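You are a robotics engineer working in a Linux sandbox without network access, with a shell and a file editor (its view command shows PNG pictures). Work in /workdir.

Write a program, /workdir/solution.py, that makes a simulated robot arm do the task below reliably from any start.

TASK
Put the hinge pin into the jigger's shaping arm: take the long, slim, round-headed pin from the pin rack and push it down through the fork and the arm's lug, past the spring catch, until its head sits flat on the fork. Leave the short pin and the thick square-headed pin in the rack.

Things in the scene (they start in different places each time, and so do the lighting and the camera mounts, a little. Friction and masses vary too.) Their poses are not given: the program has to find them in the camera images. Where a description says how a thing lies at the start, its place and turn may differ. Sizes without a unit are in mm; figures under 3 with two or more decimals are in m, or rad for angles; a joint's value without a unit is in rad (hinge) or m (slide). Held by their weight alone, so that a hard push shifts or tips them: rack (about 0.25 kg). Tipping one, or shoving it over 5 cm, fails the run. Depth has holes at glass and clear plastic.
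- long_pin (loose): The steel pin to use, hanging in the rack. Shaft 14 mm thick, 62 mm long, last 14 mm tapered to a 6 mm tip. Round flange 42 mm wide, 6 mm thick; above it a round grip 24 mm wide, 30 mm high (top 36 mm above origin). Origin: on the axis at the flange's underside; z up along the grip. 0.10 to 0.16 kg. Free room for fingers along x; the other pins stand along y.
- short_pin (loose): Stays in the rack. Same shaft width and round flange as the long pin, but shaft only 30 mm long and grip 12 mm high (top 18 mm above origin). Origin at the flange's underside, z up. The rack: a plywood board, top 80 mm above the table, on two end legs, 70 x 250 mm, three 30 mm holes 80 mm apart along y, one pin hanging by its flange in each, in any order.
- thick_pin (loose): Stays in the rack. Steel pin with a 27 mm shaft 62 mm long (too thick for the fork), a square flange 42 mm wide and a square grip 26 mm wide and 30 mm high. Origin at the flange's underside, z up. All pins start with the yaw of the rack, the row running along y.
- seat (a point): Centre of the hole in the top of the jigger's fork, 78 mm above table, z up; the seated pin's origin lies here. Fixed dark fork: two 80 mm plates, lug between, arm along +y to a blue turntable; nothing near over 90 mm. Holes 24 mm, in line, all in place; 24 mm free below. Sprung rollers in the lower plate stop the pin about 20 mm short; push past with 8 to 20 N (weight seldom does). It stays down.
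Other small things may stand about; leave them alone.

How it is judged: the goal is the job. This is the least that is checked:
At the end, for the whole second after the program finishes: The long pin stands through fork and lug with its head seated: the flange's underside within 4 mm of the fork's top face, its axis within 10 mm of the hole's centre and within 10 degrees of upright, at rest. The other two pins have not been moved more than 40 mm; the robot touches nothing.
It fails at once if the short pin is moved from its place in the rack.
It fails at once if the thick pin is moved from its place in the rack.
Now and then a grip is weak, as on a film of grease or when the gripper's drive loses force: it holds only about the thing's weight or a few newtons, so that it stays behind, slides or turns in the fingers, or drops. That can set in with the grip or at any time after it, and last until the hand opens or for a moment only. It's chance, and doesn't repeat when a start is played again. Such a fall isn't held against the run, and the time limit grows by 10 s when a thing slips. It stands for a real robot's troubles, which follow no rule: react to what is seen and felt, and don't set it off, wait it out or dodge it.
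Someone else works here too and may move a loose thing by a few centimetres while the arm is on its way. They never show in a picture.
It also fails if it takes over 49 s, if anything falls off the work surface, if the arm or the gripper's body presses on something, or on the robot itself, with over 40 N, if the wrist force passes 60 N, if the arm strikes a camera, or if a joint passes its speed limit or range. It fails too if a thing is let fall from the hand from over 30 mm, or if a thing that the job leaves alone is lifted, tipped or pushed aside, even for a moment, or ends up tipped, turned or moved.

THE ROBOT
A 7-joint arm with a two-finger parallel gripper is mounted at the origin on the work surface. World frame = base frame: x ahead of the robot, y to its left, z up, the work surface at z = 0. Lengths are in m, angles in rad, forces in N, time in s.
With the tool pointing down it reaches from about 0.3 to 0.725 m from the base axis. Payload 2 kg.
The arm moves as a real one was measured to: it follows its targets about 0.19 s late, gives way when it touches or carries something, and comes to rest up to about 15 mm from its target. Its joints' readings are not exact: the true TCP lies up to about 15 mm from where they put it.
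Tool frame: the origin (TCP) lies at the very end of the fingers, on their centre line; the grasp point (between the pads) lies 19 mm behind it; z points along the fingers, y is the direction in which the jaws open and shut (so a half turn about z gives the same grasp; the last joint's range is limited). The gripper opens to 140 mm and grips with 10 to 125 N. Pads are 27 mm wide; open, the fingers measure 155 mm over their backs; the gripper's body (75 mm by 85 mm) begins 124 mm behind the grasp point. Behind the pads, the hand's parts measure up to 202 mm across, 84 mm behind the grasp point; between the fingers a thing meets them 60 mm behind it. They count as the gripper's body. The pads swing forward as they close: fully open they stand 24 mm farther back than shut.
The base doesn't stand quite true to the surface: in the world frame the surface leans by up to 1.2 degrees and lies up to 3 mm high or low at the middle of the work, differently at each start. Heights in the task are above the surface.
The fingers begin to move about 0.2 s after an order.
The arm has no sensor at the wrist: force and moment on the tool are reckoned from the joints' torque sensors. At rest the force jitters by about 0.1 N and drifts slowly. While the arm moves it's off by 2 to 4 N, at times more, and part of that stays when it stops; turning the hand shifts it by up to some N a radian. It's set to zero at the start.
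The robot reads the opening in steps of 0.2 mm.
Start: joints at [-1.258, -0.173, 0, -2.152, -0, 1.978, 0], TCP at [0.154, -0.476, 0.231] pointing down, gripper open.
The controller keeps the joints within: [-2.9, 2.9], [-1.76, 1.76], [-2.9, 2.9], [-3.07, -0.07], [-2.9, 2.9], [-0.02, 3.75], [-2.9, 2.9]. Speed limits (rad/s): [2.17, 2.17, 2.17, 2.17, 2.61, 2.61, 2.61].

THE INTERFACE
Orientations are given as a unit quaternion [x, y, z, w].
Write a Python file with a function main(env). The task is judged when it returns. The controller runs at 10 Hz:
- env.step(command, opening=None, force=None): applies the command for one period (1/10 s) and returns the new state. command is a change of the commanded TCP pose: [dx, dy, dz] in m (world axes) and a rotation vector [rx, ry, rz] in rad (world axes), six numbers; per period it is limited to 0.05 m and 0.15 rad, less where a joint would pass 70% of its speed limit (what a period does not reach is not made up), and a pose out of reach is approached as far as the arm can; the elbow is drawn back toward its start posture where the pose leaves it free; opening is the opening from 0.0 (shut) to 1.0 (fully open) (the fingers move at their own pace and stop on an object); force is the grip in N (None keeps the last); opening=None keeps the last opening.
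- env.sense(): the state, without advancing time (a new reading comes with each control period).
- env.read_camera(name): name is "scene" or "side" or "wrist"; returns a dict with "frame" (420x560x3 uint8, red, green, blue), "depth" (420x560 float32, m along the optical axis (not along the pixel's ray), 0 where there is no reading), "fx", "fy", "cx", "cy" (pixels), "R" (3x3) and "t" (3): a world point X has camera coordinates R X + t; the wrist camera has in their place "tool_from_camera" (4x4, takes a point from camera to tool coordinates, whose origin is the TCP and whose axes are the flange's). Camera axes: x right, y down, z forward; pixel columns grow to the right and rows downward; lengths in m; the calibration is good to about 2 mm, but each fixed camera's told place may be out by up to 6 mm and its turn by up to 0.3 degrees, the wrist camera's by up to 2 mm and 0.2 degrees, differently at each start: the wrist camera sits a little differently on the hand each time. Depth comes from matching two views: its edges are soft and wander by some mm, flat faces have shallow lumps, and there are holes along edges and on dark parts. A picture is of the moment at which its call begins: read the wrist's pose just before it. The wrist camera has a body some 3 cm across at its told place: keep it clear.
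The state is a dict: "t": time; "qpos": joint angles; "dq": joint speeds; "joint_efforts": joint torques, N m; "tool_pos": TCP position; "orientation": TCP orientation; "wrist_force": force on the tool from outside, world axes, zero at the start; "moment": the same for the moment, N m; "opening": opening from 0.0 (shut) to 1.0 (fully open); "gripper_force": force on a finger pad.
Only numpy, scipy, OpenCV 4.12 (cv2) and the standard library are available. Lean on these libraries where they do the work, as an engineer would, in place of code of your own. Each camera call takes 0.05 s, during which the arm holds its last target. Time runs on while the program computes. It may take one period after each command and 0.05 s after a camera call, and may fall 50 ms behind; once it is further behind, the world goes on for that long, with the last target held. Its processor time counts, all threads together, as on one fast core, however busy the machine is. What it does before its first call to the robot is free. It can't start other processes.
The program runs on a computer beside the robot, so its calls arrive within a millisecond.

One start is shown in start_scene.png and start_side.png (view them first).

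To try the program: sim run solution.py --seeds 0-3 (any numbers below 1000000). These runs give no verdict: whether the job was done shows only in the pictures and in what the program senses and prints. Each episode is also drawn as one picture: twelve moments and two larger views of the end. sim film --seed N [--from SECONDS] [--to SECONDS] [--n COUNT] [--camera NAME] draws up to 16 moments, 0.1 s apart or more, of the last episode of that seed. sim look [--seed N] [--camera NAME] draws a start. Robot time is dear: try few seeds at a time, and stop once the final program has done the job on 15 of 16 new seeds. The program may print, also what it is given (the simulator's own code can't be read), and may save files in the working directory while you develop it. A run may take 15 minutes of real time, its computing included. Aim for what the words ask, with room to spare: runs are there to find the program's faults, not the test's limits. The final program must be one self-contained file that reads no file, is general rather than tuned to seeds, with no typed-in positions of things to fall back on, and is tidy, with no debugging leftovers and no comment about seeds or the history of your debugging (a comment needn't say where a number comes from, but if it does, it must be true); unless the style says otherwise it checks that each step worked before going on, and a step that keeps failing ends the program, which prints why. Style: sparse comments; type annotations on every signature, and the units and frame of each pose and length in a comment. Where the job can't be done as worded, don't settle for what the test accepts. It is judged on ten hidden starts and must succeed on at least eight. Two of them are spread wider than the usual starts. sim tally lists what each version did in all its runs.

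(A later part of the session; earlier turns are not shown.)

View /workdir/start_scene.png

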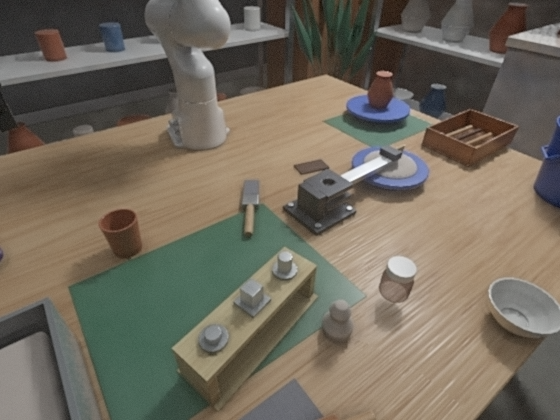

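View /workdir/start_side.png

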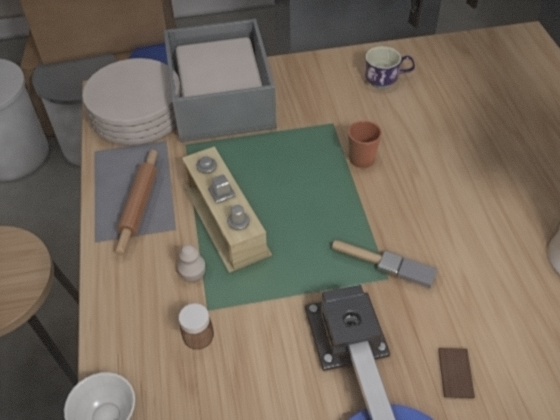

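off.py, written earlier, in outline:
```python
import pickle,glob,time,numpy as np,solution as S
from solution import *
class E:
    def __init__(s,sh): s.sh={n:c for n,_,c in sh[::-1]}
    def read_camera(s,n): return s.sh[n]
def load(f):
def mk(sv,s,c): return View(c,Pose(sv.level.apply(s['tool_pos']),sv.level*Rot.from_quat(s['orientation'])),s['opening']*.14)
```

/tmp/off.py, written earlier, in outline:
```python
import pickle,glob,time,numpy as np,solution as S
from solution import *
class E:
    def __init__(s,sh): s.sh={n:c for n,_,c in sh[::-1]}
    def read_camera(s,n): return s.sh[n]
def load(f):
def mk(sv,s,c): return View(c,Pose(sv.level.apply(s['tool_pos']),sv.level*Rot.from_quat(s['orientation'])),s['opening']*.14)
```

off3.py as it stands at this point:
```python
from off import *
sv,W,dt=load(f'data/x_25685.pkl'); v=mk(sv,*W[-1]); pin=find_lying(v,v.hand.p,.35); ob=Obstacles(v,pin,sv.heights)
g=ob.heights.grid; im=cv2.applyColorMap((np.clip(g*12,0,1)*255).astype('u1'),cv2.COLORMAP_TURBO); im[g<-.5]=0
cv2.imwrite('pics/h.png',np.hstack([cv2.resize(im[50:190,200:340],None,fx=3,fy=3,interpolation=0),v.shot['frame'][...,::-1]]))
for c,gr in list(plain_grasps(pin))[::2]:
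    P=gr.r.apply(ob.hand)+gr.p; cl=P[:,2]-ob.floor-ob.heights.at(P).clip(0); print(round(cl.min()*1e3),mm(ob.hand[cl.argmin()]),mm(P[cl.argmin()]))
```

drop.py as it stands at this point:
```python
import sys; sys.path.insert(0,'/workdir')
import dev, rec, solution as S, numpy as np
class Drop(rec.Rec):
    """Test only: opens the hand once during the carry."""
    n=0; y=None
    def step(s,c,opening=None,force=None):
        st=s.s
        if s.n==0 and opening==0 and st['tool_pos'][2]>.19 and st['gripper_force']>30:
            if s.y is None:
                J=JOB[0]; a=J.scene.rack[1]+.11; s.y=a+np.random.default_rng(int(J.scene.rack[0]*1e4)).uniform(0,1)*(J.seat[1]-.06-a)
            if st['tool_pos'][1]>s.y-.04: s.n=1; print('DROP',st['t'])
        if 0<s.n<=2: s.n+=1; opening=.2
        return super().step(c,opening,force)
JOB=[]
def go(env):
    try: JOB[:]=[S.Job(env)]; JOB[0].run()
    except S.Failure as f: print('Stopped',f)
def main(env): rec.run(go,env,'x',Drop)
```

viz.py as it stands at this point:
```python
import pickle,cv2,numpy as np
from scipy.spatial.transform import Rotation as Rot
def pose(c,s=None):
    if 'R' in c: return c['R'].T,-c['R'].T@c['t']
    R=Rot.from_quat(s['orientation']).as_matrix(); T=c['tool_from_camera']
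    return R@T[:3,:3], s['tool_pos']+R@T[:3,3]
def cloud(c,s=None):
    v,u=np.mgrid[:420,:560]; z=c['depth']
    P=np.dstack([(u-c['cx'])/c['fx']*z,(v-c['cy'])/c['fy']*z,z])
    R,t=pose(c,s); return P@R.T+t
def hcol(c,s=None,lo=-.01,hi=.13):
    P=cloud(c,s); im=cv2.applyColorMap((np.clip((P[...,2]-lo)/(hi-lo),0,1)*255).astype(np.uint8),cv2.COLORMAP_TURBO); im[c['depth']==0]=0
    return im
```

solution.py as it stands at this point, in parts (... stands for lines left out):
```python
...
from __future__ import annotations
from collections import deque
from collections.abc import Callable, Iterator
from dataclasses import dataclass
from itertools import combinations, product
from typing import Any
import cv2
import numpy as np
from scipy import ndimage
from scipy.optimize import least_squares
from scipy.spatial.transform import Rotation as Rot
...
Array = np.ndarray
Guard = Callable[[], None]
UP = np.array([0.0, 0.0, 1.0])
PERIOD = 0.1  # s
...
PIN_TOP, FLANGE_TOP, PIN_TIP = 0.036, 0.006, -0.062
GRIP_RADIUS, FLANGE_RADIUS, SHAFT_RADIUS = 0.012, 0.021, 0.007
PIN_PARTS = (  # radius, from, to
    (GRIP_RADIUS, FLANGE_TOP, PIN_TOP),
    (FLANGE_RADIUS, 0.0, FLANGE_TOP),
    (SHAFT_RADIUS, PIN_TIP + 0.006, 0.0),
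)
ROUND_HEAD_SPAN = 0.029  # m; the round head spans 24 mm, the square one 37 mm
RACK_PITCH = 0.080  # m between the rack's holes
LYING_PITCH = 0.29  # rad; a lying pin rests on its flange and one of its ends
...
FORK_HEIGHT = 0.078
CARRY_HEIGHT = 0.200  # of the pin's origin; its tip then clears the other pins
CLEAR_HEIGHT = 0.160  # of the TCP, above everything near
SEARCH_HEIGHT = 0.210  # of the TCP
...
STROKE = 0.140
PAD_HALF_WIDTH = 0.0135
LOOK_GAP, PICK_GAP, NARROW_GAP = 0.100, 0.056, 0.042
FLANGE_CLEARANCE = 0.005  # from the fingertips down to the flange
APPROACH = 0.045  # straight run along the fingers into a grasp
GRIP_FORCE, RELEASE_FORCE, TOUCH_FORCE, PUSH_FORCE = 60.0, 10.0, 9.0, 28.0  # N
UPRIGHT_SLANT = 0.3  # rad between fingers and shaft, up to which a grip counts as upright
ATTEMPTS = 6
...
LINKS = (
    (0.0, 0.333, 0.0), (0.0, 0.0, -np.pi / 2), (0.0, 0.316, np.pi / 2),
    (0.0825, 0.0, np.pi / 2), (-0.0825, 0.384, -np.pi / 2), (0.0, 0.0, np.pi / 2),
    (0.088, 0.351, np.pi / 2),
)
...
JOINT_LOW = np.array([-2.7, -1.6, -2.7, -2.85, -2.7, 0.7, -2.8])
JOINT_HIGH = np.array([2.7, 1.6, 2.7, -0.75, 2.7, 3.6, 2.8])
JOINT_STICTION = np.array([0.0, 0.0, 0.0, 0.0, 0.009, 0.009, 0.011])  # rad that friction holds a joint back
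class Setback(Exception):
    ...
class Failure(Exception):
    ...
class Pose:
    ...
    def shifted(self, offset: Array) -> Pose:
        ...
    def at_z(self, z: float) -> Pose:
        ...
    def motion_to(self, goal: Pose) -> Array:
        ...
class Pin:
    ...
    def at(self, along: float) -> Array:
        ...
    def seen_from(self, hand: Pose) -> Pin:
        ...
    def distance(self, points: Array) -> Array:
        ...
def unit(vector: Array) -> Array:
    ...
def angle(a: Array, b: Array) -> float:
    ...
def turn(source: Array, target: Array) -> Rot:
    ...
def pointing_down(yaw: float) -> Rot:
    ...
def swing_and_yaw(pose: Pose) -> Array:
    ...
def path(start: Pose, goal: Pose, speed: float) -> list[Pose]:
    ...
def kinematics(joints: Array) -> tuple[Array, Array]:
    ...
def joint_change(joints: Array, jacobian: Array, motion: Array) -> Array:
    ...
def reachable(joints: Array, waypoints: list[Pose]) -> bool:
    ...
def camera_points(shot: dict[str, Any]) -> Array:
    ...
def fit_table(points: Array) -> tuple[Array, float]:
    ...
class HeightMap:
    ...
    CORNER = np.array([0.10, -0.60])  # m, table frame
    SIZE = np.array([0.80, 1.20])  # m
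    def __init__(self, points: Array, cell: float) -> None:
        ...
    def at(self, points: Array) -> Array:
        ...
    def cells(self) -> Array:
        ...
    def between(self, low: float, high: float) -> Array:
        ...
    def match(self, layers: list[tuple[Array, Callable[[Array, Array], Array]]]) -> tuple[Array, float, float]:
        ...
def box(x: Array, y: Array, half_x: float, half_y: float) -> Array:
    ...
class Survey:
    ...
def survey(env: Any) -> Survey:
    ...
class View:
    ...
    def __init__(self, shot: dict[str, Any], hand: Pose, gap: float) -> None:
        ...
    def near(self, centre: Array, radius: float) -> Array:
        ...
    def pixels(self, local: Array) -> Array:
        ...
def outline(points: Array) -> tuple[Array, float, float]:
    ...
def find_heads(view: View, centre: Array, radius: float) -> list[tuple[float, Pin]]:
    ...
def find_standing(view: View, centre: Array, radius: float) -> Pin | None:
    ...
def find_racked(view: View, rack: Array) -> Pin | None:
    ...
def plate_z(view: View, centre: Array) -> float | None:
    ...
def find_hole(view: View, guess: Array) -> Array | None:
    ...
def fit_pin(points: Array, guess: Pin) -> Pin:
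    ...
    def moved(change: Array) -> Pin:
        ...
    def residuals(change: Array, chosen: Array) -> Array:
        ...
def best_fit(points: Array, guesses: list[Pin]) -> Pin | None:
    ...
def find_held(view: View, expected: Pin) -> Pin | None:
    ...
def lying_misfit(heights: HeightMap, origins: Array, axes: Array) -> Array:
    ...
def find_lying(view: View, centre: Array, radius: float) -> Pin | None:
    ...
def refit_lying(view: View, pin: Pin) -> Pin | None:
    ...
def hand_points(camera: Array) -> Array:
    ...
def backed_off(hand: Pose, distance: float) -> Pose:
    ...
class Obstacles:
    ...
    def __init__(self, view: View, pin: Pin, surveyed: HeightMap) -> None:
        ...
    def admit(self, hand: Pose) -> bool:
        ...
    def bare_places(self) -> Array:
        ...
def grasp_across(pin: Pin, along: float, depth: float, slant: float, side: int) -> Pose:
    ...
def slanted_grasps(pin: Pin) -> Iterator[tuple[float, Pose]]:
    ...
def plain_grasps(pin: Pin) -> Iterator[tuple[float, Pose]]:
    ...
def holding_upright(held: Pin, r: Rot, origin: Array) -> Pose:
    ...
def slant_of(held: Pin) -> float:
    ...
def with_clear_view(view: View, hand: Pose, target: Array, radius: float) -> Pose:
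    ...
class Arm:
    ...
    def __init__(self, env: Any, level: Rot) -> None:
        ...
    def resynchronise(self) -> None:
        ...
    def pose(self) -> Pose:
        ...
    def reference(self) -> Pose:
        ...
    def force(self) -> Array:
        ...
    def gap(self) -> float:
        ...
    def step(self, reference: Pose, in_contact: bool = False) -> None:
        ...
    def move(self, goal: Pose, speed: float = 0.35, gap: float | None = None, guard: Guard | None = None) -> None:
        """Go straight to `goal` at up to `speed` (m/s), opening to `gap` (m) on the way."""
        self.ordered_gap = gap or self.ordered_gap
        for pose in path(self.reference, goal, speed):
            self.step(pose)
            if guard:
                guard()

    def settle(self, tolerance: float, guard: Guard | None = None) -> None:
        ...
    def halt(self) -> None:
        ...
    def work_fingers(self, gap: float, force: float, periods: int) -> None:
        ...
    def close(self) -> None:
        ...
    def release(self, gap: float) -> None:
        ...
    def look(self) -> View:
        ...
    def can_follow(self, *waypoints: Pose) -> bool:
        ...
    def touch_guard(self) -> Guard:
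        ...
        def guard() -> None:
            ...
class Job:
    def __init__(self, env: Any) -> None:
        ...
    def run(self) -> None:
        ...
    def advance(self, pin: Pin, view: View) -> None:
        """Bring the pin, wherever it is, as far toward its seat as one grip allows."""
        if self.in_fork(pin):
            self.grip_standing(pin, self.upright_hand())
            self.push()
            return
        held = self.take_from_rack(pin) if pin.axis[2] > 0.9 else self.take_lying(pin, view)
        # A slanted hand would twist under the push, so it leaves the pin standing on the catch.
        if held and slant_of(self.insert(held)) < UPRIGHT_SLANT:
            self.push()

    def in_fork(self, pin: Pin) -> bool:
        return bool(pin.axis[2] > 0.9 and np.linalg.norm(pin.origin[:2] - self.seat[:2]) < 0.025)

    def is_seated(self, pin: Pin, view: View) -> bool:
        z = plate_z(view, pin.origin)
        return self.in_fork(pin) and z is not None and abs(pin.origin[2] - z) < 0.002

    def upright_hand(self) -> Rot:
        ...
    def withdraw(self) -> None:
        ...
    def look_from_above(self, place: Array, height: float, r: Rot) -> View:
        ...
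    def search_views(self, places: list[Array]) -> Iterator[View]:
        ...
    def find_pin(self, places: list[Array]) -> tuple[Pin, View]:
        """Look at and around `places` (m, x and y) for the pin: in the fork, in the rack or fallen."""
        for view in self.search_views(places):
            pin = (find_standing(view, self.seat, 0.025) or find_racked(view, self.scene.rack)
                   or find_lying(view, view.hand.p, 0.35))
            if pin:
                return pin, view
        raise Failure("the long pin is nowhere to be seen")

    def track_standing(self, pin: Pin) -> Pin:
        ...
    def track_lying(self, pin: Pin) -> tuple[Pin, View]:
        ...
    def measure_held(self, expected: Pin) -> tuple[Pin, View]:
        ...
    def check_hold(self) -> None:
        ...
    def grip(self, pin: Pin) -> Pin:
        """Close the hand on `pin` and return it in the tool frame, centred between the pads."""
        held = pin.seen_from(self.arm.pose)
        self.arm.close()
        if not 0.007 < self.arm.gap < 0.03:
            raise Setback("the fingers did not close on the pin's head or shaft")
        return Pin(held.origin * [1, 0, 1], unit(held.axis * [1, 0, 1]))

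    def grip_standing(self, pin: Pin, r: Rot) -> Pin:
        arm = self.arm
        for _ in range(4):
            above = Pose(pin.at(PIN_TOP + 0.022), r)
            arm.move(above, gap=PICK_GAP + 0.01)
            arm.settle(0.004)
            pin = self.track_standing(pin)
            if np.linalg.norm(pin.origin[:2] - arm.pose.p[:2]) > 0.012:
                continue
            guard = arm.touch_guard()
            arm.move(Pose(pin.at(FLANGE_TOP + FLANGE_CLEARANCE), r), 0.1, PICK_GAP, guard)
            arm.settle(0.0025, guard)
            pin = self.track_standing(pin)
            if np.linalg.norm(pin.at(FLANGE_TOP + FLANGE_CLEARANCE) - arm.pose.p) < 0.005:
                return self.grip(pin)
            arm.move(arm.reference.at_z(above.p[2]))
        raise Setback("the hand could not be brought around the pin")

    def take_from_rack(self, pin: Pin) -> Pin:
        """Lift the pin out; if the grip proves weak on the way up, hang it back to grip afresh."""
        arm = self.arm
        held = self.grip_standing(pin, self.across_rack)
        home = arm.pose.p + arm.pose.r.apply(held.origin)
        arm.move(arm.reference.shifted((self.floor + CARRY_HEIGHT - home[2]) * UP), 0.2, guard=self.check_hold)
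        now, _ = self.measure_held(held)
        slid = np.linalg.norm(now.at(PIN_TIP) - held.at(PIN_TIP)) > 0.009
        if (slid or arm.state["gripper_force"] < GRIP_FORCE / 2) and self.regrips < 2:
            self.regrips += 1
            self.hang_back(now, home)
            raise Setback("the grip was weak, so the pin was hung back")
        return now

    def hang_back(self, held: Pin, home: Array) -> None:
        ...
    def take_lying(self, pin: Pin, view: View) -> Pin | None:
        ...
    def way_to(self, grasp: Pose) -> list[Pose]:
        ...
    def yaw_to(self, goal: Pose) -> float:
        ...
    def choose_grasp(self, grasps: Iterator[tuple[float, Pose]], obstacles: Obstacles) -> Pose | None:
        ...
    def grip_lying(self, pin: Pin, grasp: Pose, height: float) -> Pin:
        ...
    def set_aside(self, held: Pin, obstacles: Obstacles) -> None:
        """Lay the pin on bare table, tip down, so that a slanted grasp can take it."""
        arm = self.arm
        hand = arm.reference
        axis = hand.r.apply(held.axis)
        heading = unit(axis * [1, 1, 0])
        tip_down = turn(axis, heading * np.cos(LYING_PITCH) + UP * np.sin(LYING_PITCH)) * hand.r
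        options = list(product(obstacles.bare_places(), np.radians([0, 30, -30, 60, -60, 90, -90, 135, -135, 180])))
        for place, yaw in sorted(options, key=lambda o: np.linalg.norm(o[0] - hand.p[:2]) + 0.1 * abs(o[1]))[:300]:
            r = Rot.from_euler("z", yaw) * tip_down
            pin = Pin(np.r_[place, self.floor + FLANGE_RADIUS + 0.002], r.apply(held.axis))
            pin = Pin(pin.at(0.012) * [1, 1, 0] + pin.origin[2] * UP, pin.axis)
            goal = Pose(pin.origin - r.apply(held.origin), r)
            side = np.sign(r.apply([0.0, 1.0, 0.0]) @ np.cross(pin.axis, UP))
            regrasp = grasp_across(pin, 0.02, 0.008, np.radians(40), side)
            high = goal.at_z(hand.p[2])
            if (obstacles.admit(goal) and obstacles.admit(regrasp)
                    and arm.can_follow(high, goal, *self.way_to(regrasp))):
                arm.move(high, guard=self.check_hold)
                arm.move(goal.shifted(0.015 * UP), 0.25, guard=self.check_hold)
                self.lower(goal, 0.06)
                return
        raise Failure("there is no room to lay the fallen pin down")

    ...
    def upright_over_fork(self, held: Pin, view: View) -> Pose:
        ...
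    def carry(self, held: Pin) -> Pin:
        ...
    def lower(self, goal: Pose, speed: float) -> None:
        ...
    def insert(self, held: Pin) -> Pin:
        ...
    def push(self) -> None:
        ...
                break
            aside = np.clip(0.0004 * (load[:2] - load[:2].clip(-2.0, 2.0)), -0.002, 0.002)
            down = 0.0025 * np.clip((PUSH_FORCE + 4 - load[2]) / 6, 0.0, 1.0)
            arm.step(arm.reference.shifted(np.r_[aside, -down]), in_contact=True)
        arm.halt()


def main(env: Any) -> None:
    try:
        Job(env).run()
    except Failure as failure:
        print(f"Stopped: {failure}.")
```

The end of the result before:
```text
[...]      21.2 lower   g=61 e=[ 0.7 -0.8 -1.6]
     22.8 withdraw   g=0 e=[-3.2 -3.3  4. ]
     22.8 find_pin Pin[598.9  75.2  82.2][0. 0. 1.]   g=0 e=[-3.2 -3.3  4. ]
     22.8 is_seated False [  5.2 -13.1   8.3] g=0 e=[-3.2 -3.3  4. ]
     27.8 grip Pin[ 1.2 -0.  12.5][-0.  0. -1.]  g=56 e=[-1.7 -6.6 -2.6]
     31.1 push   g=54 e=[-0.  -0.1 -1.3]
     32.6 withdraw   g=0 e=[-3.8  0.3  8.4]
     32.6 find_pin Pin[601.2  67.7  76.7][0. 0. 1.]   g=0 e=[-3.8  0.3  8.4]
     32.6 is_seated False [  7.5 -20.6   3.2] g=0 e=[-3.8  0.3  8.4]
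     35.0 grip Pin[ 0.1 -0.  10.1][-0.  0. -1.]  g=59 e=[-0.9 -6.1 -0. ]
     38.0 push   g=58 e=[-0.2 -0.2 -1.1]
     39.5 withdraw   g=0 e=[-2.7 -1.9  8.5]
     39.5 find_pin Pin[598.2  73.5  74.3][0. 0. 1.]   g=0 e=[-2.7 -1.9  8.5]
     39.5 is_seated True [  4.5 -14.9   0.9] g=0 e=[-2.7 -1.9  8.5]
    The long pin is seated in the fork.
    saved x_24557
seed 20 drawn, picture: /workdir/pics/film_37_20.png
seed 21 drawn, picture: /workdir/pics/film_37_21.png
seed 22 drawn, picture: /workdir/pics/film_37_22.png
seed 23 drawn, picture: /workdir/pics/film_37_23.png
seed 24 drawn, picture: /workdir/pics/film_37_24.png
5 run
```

```bash
cd /workdir; cat > off3.py <<'E'
from off import *
from collections import Counter
for k in ('20584','18056'):
    log,_=pickle.load(open(f'data/x_{k}.pkl','rb'))
    sv,W,dt=load(f'data/x_{k}.pkl'); v=[mk(sv,*w) for w in W if w[0]['t']<10][-1]; pin=find_lying(v,v.hand.p,.35); ob=Obstacles(v,pin,sv.heights)
    s=log[-1][0]; hand=Pose(s['tool_pos'],Rot.from_quat(s['orientation'])); held=Pin(np.array([.023,0,-.001]),unit(np.array([.94,0,.34])))
    axis = hand.r.apply(held.axis); heading = unit(axis * [1, 1, 0]); print(axis)
    tip_down = turn(axis, heading * np.cos(LYING_PITCH) + UP * np.sin(LYING_PITCH)) * hand.r
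    C=Counter()
    for place in ob.bare_places()[::3]:
      for yaw in np.radians([0,60,-60,180]):
        r = Rot.from_euler("z", yaw) * tip_down
        pin = Pin(np.r_[place, v.floor + FLANGE_RADIUS + 0.002], r.apply(held.axis))
        goal = Pose(pin.origin - r.apply(held.origin), r)
        side = np.sign(r.apply([0.0, 1.0, 0.0]) @ np.cross(pin.axis, UP))
        regrasp = grasp_across(pin, 0.02, 0.008, np.radians(40), side)
        C[ob.admit(goal),ob.admit(regrasp),reachable(s['qpos'],[hand,goal.at_z(.16),goal])]+=1
    print(C,np.degrees(swing_and_yaw(goal)),goal.p,goal.r.apply(UP))
E
python3 off3.py
```

```text
[ 0.90798482  0.32028613 -0.27014877]
Counter({(False, True, False): 62, (False, False, False): 22, (False, True, True): 14, (False, False, True): 6}) [ -10.38064671   35.04108773    0.         -160.51432328] [ 0.65828151 -0.05227979  0.01253833] [-0.57094669 -0.16913847 -0.80337542]
[-0.32458898 -0.90878008 -0.26222273]
Counter({(False, True, True): 47, (False, True, False): 24, (False, False, False): 15, (False, False, True): 14}) [35.26541604 -9.76810746  0.         70.26536147] [0.6350997  0.10478241 0.01201475] [ 0.15912948  0.57449894 -0.80288778]
```

```bash
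cd /workdir; python3 - <<'E'
s=open('solution.py').read()
def rep(a,b):
    global s
    assert s.count(a)==1,(s.count(a),a); s=s.replace(a,b)
rep('''            pin = Pin(np.r_[place, self.floor + FLANGE_RADIUS + 0.002], r.apply(held.axis))
            pin = Pin(pin.at(0.012) * [1, 1, 0] + pin.origin[2] * UP, pin.axis)
            goal = Pose(pin.origin - r.apply(held.origin), r)
''','''            pin = Pin(np.r_[place, self.floor + FLANGE_RADIUS], r.apply(held.axis))
            goal = Pose(pin.origin - r.apply(held.origin), r)
            goal = goal.at_z(max(goal.p[2], lowest))
''')
rep('''        options = list(product(obstacles''','''        lowest = self.floor + 0.006 - tip_down.apply(obstacles.hand)[:, 2].min()  # z that keeps the pads clear
        options = list(product(obstacles''')
rep('''            self.grip_standing(pin, self.upright_hand())
            self.push()
''','''            self.press_head(pin)
''')
rep("self.seat[:2]) < 0.025)","self.seat[:2]) < 0.04)")
rep("find_standing(view, self.seat, 0.025)","find_standing(view, self.seat, 0.04)")
rep("abs(pin.origin[2] - z) < 0.002","abs(pin.origin[2] - z) < 0.0015")
rep("    def grip_standing(self, pin: Pin, r: Rot) -> Pin:\n        arm = self.arm\n","    def grip_standing(self, pin: Pin) -> Pin:\n        arm, r = self.arm, self.across_rack\n")
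rep("self.grip_standing(pin, self.across_rack)","self.grip_standing(pin)")
rep('''

def main(env''','''
    def press_head(self, pin: Pin) -> None:
        """Press a pin that stands in the fork home with the shut fingers, which leaves it free to right itself."""
        arm, r = self.arm, self.upright_hand()
        arm.move(Pose(pin.at(PIN_TOP + 0.02), r), gap=PICK_GAP + 0.01)
        arm.settle(0.005)
        pin = self.track_standing(pin)
        arm.close()
        arm.move(Pose(pin.at(PIN_TOP + 0.004), r), 0.06)
        arm.settle(0.003)
        self.push()
        arm.move(arm.reference.shifted(0.015 * UP))


def main(env''')
rep("        self.ordered_gap = gap or self.ordered_gap\n","        self.ordered_gap = self.ordered_gap if gap is None else gap\n")
open('solution.py','w').write(s)
E
sim run drop.py --seeds 22-26 | grep -v -e measure_held -e upright_over
```

```text
seed 22: ran (22.19 s, 2.09 s of it while the program computed)
  peaks (forces smoothed over 0.04 s; joint_speed as a share of its limit): {'wrist_N': 4.86, 'joint_speed': 0.49}
  printed:
      2.5 find_pin Pin[ 525.  -136.4   84. ][0. 0. 1.]   g=0 e=[ 6.1 -1.3  3. ]
      5.2 grip Pin[ 1.5 -0.  11. ][-0.  0. -1.]  g=60 e=[ 0.   0.4 -0.4]
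    DROP 7.1083
    Setback at 7.6 s: the pin has slipped out of the fingers.
      8.6 withdraw   g=0 e=[ 1.2  3.1 -0.8]
    Stopped the long pin is nowhere to be seen
    saved x_20584
seed 23: ran (54.7 s, 1.45 s of it while the program computed)
  peaks (forces smoothed over 0.04 s; joint_speed as a share of its limit): {'wrist_N': 31.45, 'joint_speed': 0.66}
  printed:
      2.4 find_pin Pin[ 555.9 -337.4   82.6][0. 0. 1.]   g=0 e=[ 6.3 -4.   2.9]
      5.7 grip Pin[0.5 0.  9.4][-0. -0. -1.]  g=60 e=[-1.2  0.3  1. ]
    DROP 7.9
    Setback at 8.4 s: the pin has slipped out of the fingers.
      9.4 withdraw   g=0 e=[ 4.5  0.3 -1.5]
      9.4 find_pin Pin[434.9 115.5  24.3][ 0.86 -0.43  0.27]   g=0 e=[ 4.5  0.3 -1.5]
      9.4 is_seated False None g=0 e=[ 4.5  0.3 -1.5]
      9.4 choose_grasp   g=0 e=[ 4.5  0.3 -1.5]
      9.4 choose_grasp Pose[419.7 123.3  11.2][  2.   4.   0. -27.]  g=0 e=[ 4.5  0.3 -1.5]
     13.8 grip Pin[ 16.2  -0.  -14.7][ 0.94 -0.   -0.34]  g=54 e=[ 0.1  0.7 -0.1]
     14.8 grip_lying Pin[ 16.2  -0.  -14.7][ 0.94 -0.   -0.34]  g=65 e=[-2.1 -1.1 21.2]
     17.4 lower   g=65 e=[ 1.9  0.9 -4.3]
     17.4 set_aside   g=65 e=[ 1.9  0.9 -4.3]
     19.2 withdraw   g=0 e=[-3.4 -3.6  7.6]
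     19.2 find_pin Pin[326.  238.   23.4][ 0.96  0.05 -0.29]   g=0 e=[-3.4 -3.6  7.6]
     19.2 is_seated False None g=0 e=[-3.4 -3.6  7.6]
     19.2 choose_grasp   g=0 e=[-3.4 -3.6  7.6]
     19.2 choose_grasp Pose[304.5 237.   21.6][ 0. -3.  0.  3.]  g=0 e=[-3.4 -3.6  7.6]
     23.1 grip Pin[21.6  0.  -1.9][ 0.95 -0.    0.32]  g=62 e=[-1.5 -1.1  0.6]
     24.1 grip_lying Pin[21.6  0.  -1.9][ 0.95 -0.    0.32]  g=62 e=[-3.2  2.3 20.4]
     28.6 lower   g=62 e=[-2.2 -2.2 -7.3]
     28.6 set_aside   g=62 e=[-2.2 -2.2 -7.3]
     30.9 withdraw   g=0 e=[-0.2 -1.6  3.8]
     30.9 find_pin Pin[375.7 453.   16.5][-0.72  0.65  0.27]   g=0 e=[-0.2 -1.6  3.8]
     30.9 is_seated False None g=0 e=[-0.2 -1.6  3.8]
     32.5 choose_grasp Pose[362.1 473.1  19.7][-23. -26.   0. 138.]  g=0 e=[ 4.9 -0.6 -2.5]
     37.5 grip Pin[-16.3   0.    8. ][ 0.64 -0.   -0.77]  g=62 e=[-0.   1.9  0.6]
     38.6 grip_lying Pin[-16.3   0.    8. ][ 0.64 -0.   -0.77]  g=61 e=[ 0.7 -6.1 21.2]
     41.0 carry Pin[-17.5   0.9   8.5][ 0.64 -0.04 -0.77] [485.2   3.8  74.4] g=62 e=[ 9.8 -1.   0.8]
     43.5 lower   g=61 e=[-0.9  1.5 -1.3]
     45.0 withdraw   g=0 e=[-1.8 -1.   8. ]
     45.0 find_pin Pin[482.9  24.3  86.4][0. 0. 1.]   g=0 e=[-1.8 -1.   8. ]
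     45.0 is_seated False [-2.3 20.5 12.1] g=0 e=[-1.8 -1.   8. ]
     51.8 push   g=2 e=[-0.3  0.2 -0.8]
     53.4 withdraw   g=0 e=[-2.9  0.1 11.4]
     53.4 find_pin Pin[488.6  12.5  79.9][0. 0. 1.]   g=0 e=[-2.9  0.1 11.4]
     53.4 is_seated True [ 3.4  8.7 -0.7] g=0 e=[-2.9  0.1 11.4]
    The long pin is seated in the fork.
    saved x_18056
seed 24: stopped at 49.00 s: out of time (49.0 s, 1.48 s of it while the program computed)
  peaks (forces smoothed over 0.04 s; joint_speed as a share of its limit): {'wrist_N': 5.25, 'joint_speed': 0.44}
  printed:
      2.2 find_pin Pin[ 455.3 -271.1   74.2][0. 0. 1.]   g=0 e=[ 8.7 -1.1 -1.3]
      5.1 grip Pin[-0.1  0.  11.4][-0.01  0.   -1.  ]  g=60 e=[-1.8  0.9 -1.1]
    DROP 7.1917
    Setback at 7.7 s: the pin has slipped out of the fingers.
      8.7 withdraw   g=0 e=[ 3.3  2.  -1.6]
      8.7 find_pin Pin[468.8  74.7  15.7][ 0.81  0.52 -0.28]   g=0 e=[ 3.3  2.  -1.6]
      8.7 is_seated False None g=0 e=[ 3.3  2.  -1.6]
      8.7 choose_grasp   g=0 e=[ 3.3  2.  -1.6]
      8.7 choose_grasp Pose[450.8  63.   13.6][   2.   -3.    0. -147.]  g=0 e=[ 3.3  2.  -1.6]
     13.5 grip Pin[-22.2  -0.   -1.5][-0.94 -0.    0.34]  g=60 e=[-2.  -0.3 -0.7]
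     14.5 grip_lying Pin[-22.2  -0.   -1.5][-0.94 -0.    0.34]  g=60 e=[-4.3 -1.  20.7]
     20.6 lower   g=60 e=[-2.1 -1.1 -6.9]
     20.6 set_aside   g=60 e=[-2.1 -1.1 -6.9]
     22.9 withdraw   g=0 e=[-1.3 -0.5  4.3]
     22.9 find_pin Pin[464.6  77.2  18.1][-0.22 -0.93 -0.29]   g=0 e=[-1.3 -0.5  4.3]
     22.9 is_seated False None g=0 e=[-1.3 -0.5  4.3]
     24.5 choose_grasp   g=0 e=[ 3.8  4.3 -2.9]
     24.5 choose_grasp Pose[466.6  97.2  14.5][-4.  1.  0. 77.]  g=0 e=[ 3.8  4.3 -2.9]
     29.0 grip Pin[-21.5  -0.   -2.6][-0.94 -0.    0.35]  g=60 e=[-1.5  0.5  2.4]
     30.0 grip_lying Pin[-21.5  -0.   -2.6][-0.94 -0.    0.35]  g=60 e=[ 0.9  1.9 16.6]
     32.6 lower   g=60 e=[-4.2  0.4 -7.7]
     32.6 set_aside   g=60 e=[-4.2  0.4 -7.7]
     34.9 withdraw   g=0 e=[-1.6 -0.5  4.1]
     34.9 find_pin Pin[462.7 166.2  18.8][-0.06 -0.95 -0.29]   g=0 e=[-1.6 -0.5  4.1]
     34.9 is_seated False None g=0 e=[-1.6 -0.5  4.1]
     36.6 choose_grasp   g=0 e=[ 3.2  4.9 -3. ]
     36.6 choose_grasp Pose[462.3 187.8  15.4][-4.  0.  0. 87.]  g=0 e=[ 3.2  4.9 -3. ]
     41.1 grip Pin[-21.9  -0.   -2.9][-0.94 -0.    0.35]  g=60 e=[-1.5  0.1  2.5]
     42.1 grip_lying Pin[-21.9  -0.   -2.9][-0.94 -0.    0.35]  g=60 e=[ 0.8  2.2 16.2]
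     44.7 lower   g=60 e=[-2.9 -1.  -7.4]
     44.7 set_aside   g=60 e=[-2.9 -1.  -7.4]
     47.0 withdraw   g=0 e=[-1.2 -0.6  4.2]
     47.0 find_pin Pin[466.9 168.   18.9][ 0.03 -0.96 -0.29]   g=0 e=[-1.2 -0.6  4.2]
     47.0 is_seated False None g=0 e=[-1.2 -0.6  4.2]
     48.7 choose_grasp   g=0 e=[ 2.7  5.  -2.9]
     48.7 choose_grasp Pose[463.5 188.   15. ][-4. -0.  0. 91.]  g=0 e=[ 2.7  5.  -2.9]
    saved x_24557
seed 25: ran (32.78 s, 0.63 s of it while the program computed)
  peaks (forces smoothed over 0.04 s; joint_speed as a share of its limit): {'wrist_N': 31.33, 'joint_speed': 0.47}
  printed:
      2.3 find_pin Pin[ 516.8 -279.6   89.8][0. 0. 1.]   g=0 e=[ 5.8 -3.1  2.9]
      5.0 grip Pin[-0.  -0.  11.8][ 0.  0. -1.]  g=60 e=[ 0.5  1.  -1.4]
    DROP 7.225
    Setback at 7.7 s: the pin has slipped out of the fingers.
      8.7 withdraw   g=0 e=[ 5.2  2.5 -1. ]
      8.7 find_pin Pin[351.8 118.7  35.1][0.87 0.32 0.36]   g=0 e=[ 5.2  2.5 -1. ]
      8.7 is_seated False None g=0 e=[ 5.2  2.5 -1. ]
     10.3 choose_grasp Pose[367.6 125.7  33.8][-14.  36.   0.  21.]  g=0 e=[-2.8  1.7 -3.7]
     15.6 grip Pin[-14.5  -0.   11. ][ 0.49 -0.   -0.87]  g=59 e=[-0.4  1.4 -3.7]
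     16.7 grip_lying Pin[-14.5  -0.   11. ][ 0.49 -0.   -0.87]  g=64 e=[ 1.7  2.3 16.6]
     19.2 carry Pin[-13.6   2.5  15. ][ 0.5  -0.02 -0.87] [552.2 173.   90.6] g=64 e=[6.9 4.5 2. ]
     21.6 lower   g=64 e=[-2.  -1.7 -0.1]
     23.2 withdraw   g=0 e=[-3.3 -2.3 -1.6]
     23.2 find_pin Pin[555.6 162.4 106.8][0. 0. 1.]   g=0 e=[-3.3 -2.3 -1.6]
     23.2 is_seated False [  3.4 -10.6  16.8] g=0 e=[-3.3 -2.3 -1.6]
     29.7 push   g=1 e=[-0.6 -0.1 -1. ]
     31.4 withdraw   g=0 e=[-3.7  0.4  9. ]
     31.4 find_pin Pin[556.9 163.2  87.7][0. 0. 1.]   g=0 e=[-3.7  0.4  9. ]
     31.4 is_seated True [ 4.7 -9.7 -0.5] g=0 e=[-3.7  0.4  9. ]
    The long pin is seated in the fork.
    saved x_18162
seed 26: ran (33.92 s, 0.97 s of it while the program computed)
  peaks (forces smoothed over 0.04 s; joint_speed as a share of its limit): {'wrist_N': 31.69, 'joint_speed': 0.52}
  printed:
      2.5 find_pin Pin[ 572.4 -330.1   79.9][0. 0. 1.]   g=0 e=[ 7.3 -3.8  3.2]
      5.2 grip Pin[-1.  -0.  11.8][ 0.01  0.   -1.  ]  g=60 e=[-0.5 -2.1 -1. ]
    DROP 7.5333
    Setback at 8.0 s: the pin has slipped out of the fingers.
      9.0 withdraw   g=0 e=[ 1.6  3.  -2.7]
     11.9 find_pin Pin[ 553. -128.   20.][-0.05  0.96  0.28]   g=0 e=[ 8.2 -2.5  2.9]
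     11.9 is_seated False None g=0 e=[ 8.2 -2.5  2.9]
     11.9 choose_grasp Pose[ 552.1 -108.8   17.2][-39.  -2.   0. -87.]  g=0 e=[ 8.2 -2.5  2.9]
     16.9 grip Pin[14.6 -0.  10.7][-0.58  0.   -0.82]  g=61 e=[-0.   2.7 -2.2]
     18.0 grip_lying Pin[14.6 -0.  10.7][-0.58  0.   -0.82]  g=61 e=[-7.7  0.8 21.2]
     20.5 carry Pin[10.6  0.8 13.1][-0.5   0.04 -0.87] [553.6 121.8  72.2] g=65 e=[-0.8  4.8  0.1]
     23.0 lower   g=65 e=[-3.   1.4 -1.5]
     24.6 withdraw   g=0 e=[ 0.9 -2.3  2.2]
     24.6 find_pin Pin[555.1 135.1  81.9][0. 0. 1.]   g=0 e=[ 0.9 -2.3  2.2]
     24.6 is_seated False [ 1.5 13.3  9. ] g=0 e=[ 0.9 -2.3  2.2]
     31.1 push   g=1 e=[ 0.2  0.2 -1.3]
     32.6 withdraw   g=0 e=[-3.7  1.3 13.8]
     32.6 find_pin Pin[558.  130.   77.9][0. 0. 1.]   g=0 e=[-3.7  1.3 13.8]
     32.6 is_seated True [ 4.4  8.2 -0.2] g=0 e=[-3.7  1.3 13.8]
    The long pin is seated in the fork.
    saved x_22493
seed 22 drawn, picture: /workdir/pics/film_42_22.png
seed 23 drawn, picture: /workdir/pics/film_42_23.png
seed 24 drawn, picture: /workdir/pics/film_42_24.png
seed 25 drawn, picture: /workdir/pics/film_42_25.png
seed 26 drawn, picture: /workdir/pics/film_42_26.png
5 run
```

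View /workdir/pics/film_42_22.png

```bash
cd /workdir; python3 -c "
from viz import *
log,shots=pickle.load(open('data/x_20584.pkl','rb'))
w=[c['frame'][...,::-1] for n,s,c in shots if n=='wrist' and s['t']>8][:9]; w+=[w[0]*0]*(9-len(w))
cv2.imwrite('pics/h.png',np.vstack([np.hstack(w[i:i+3]) for i in (0,3,6)]))"
```

View /workdir/pics/h.png

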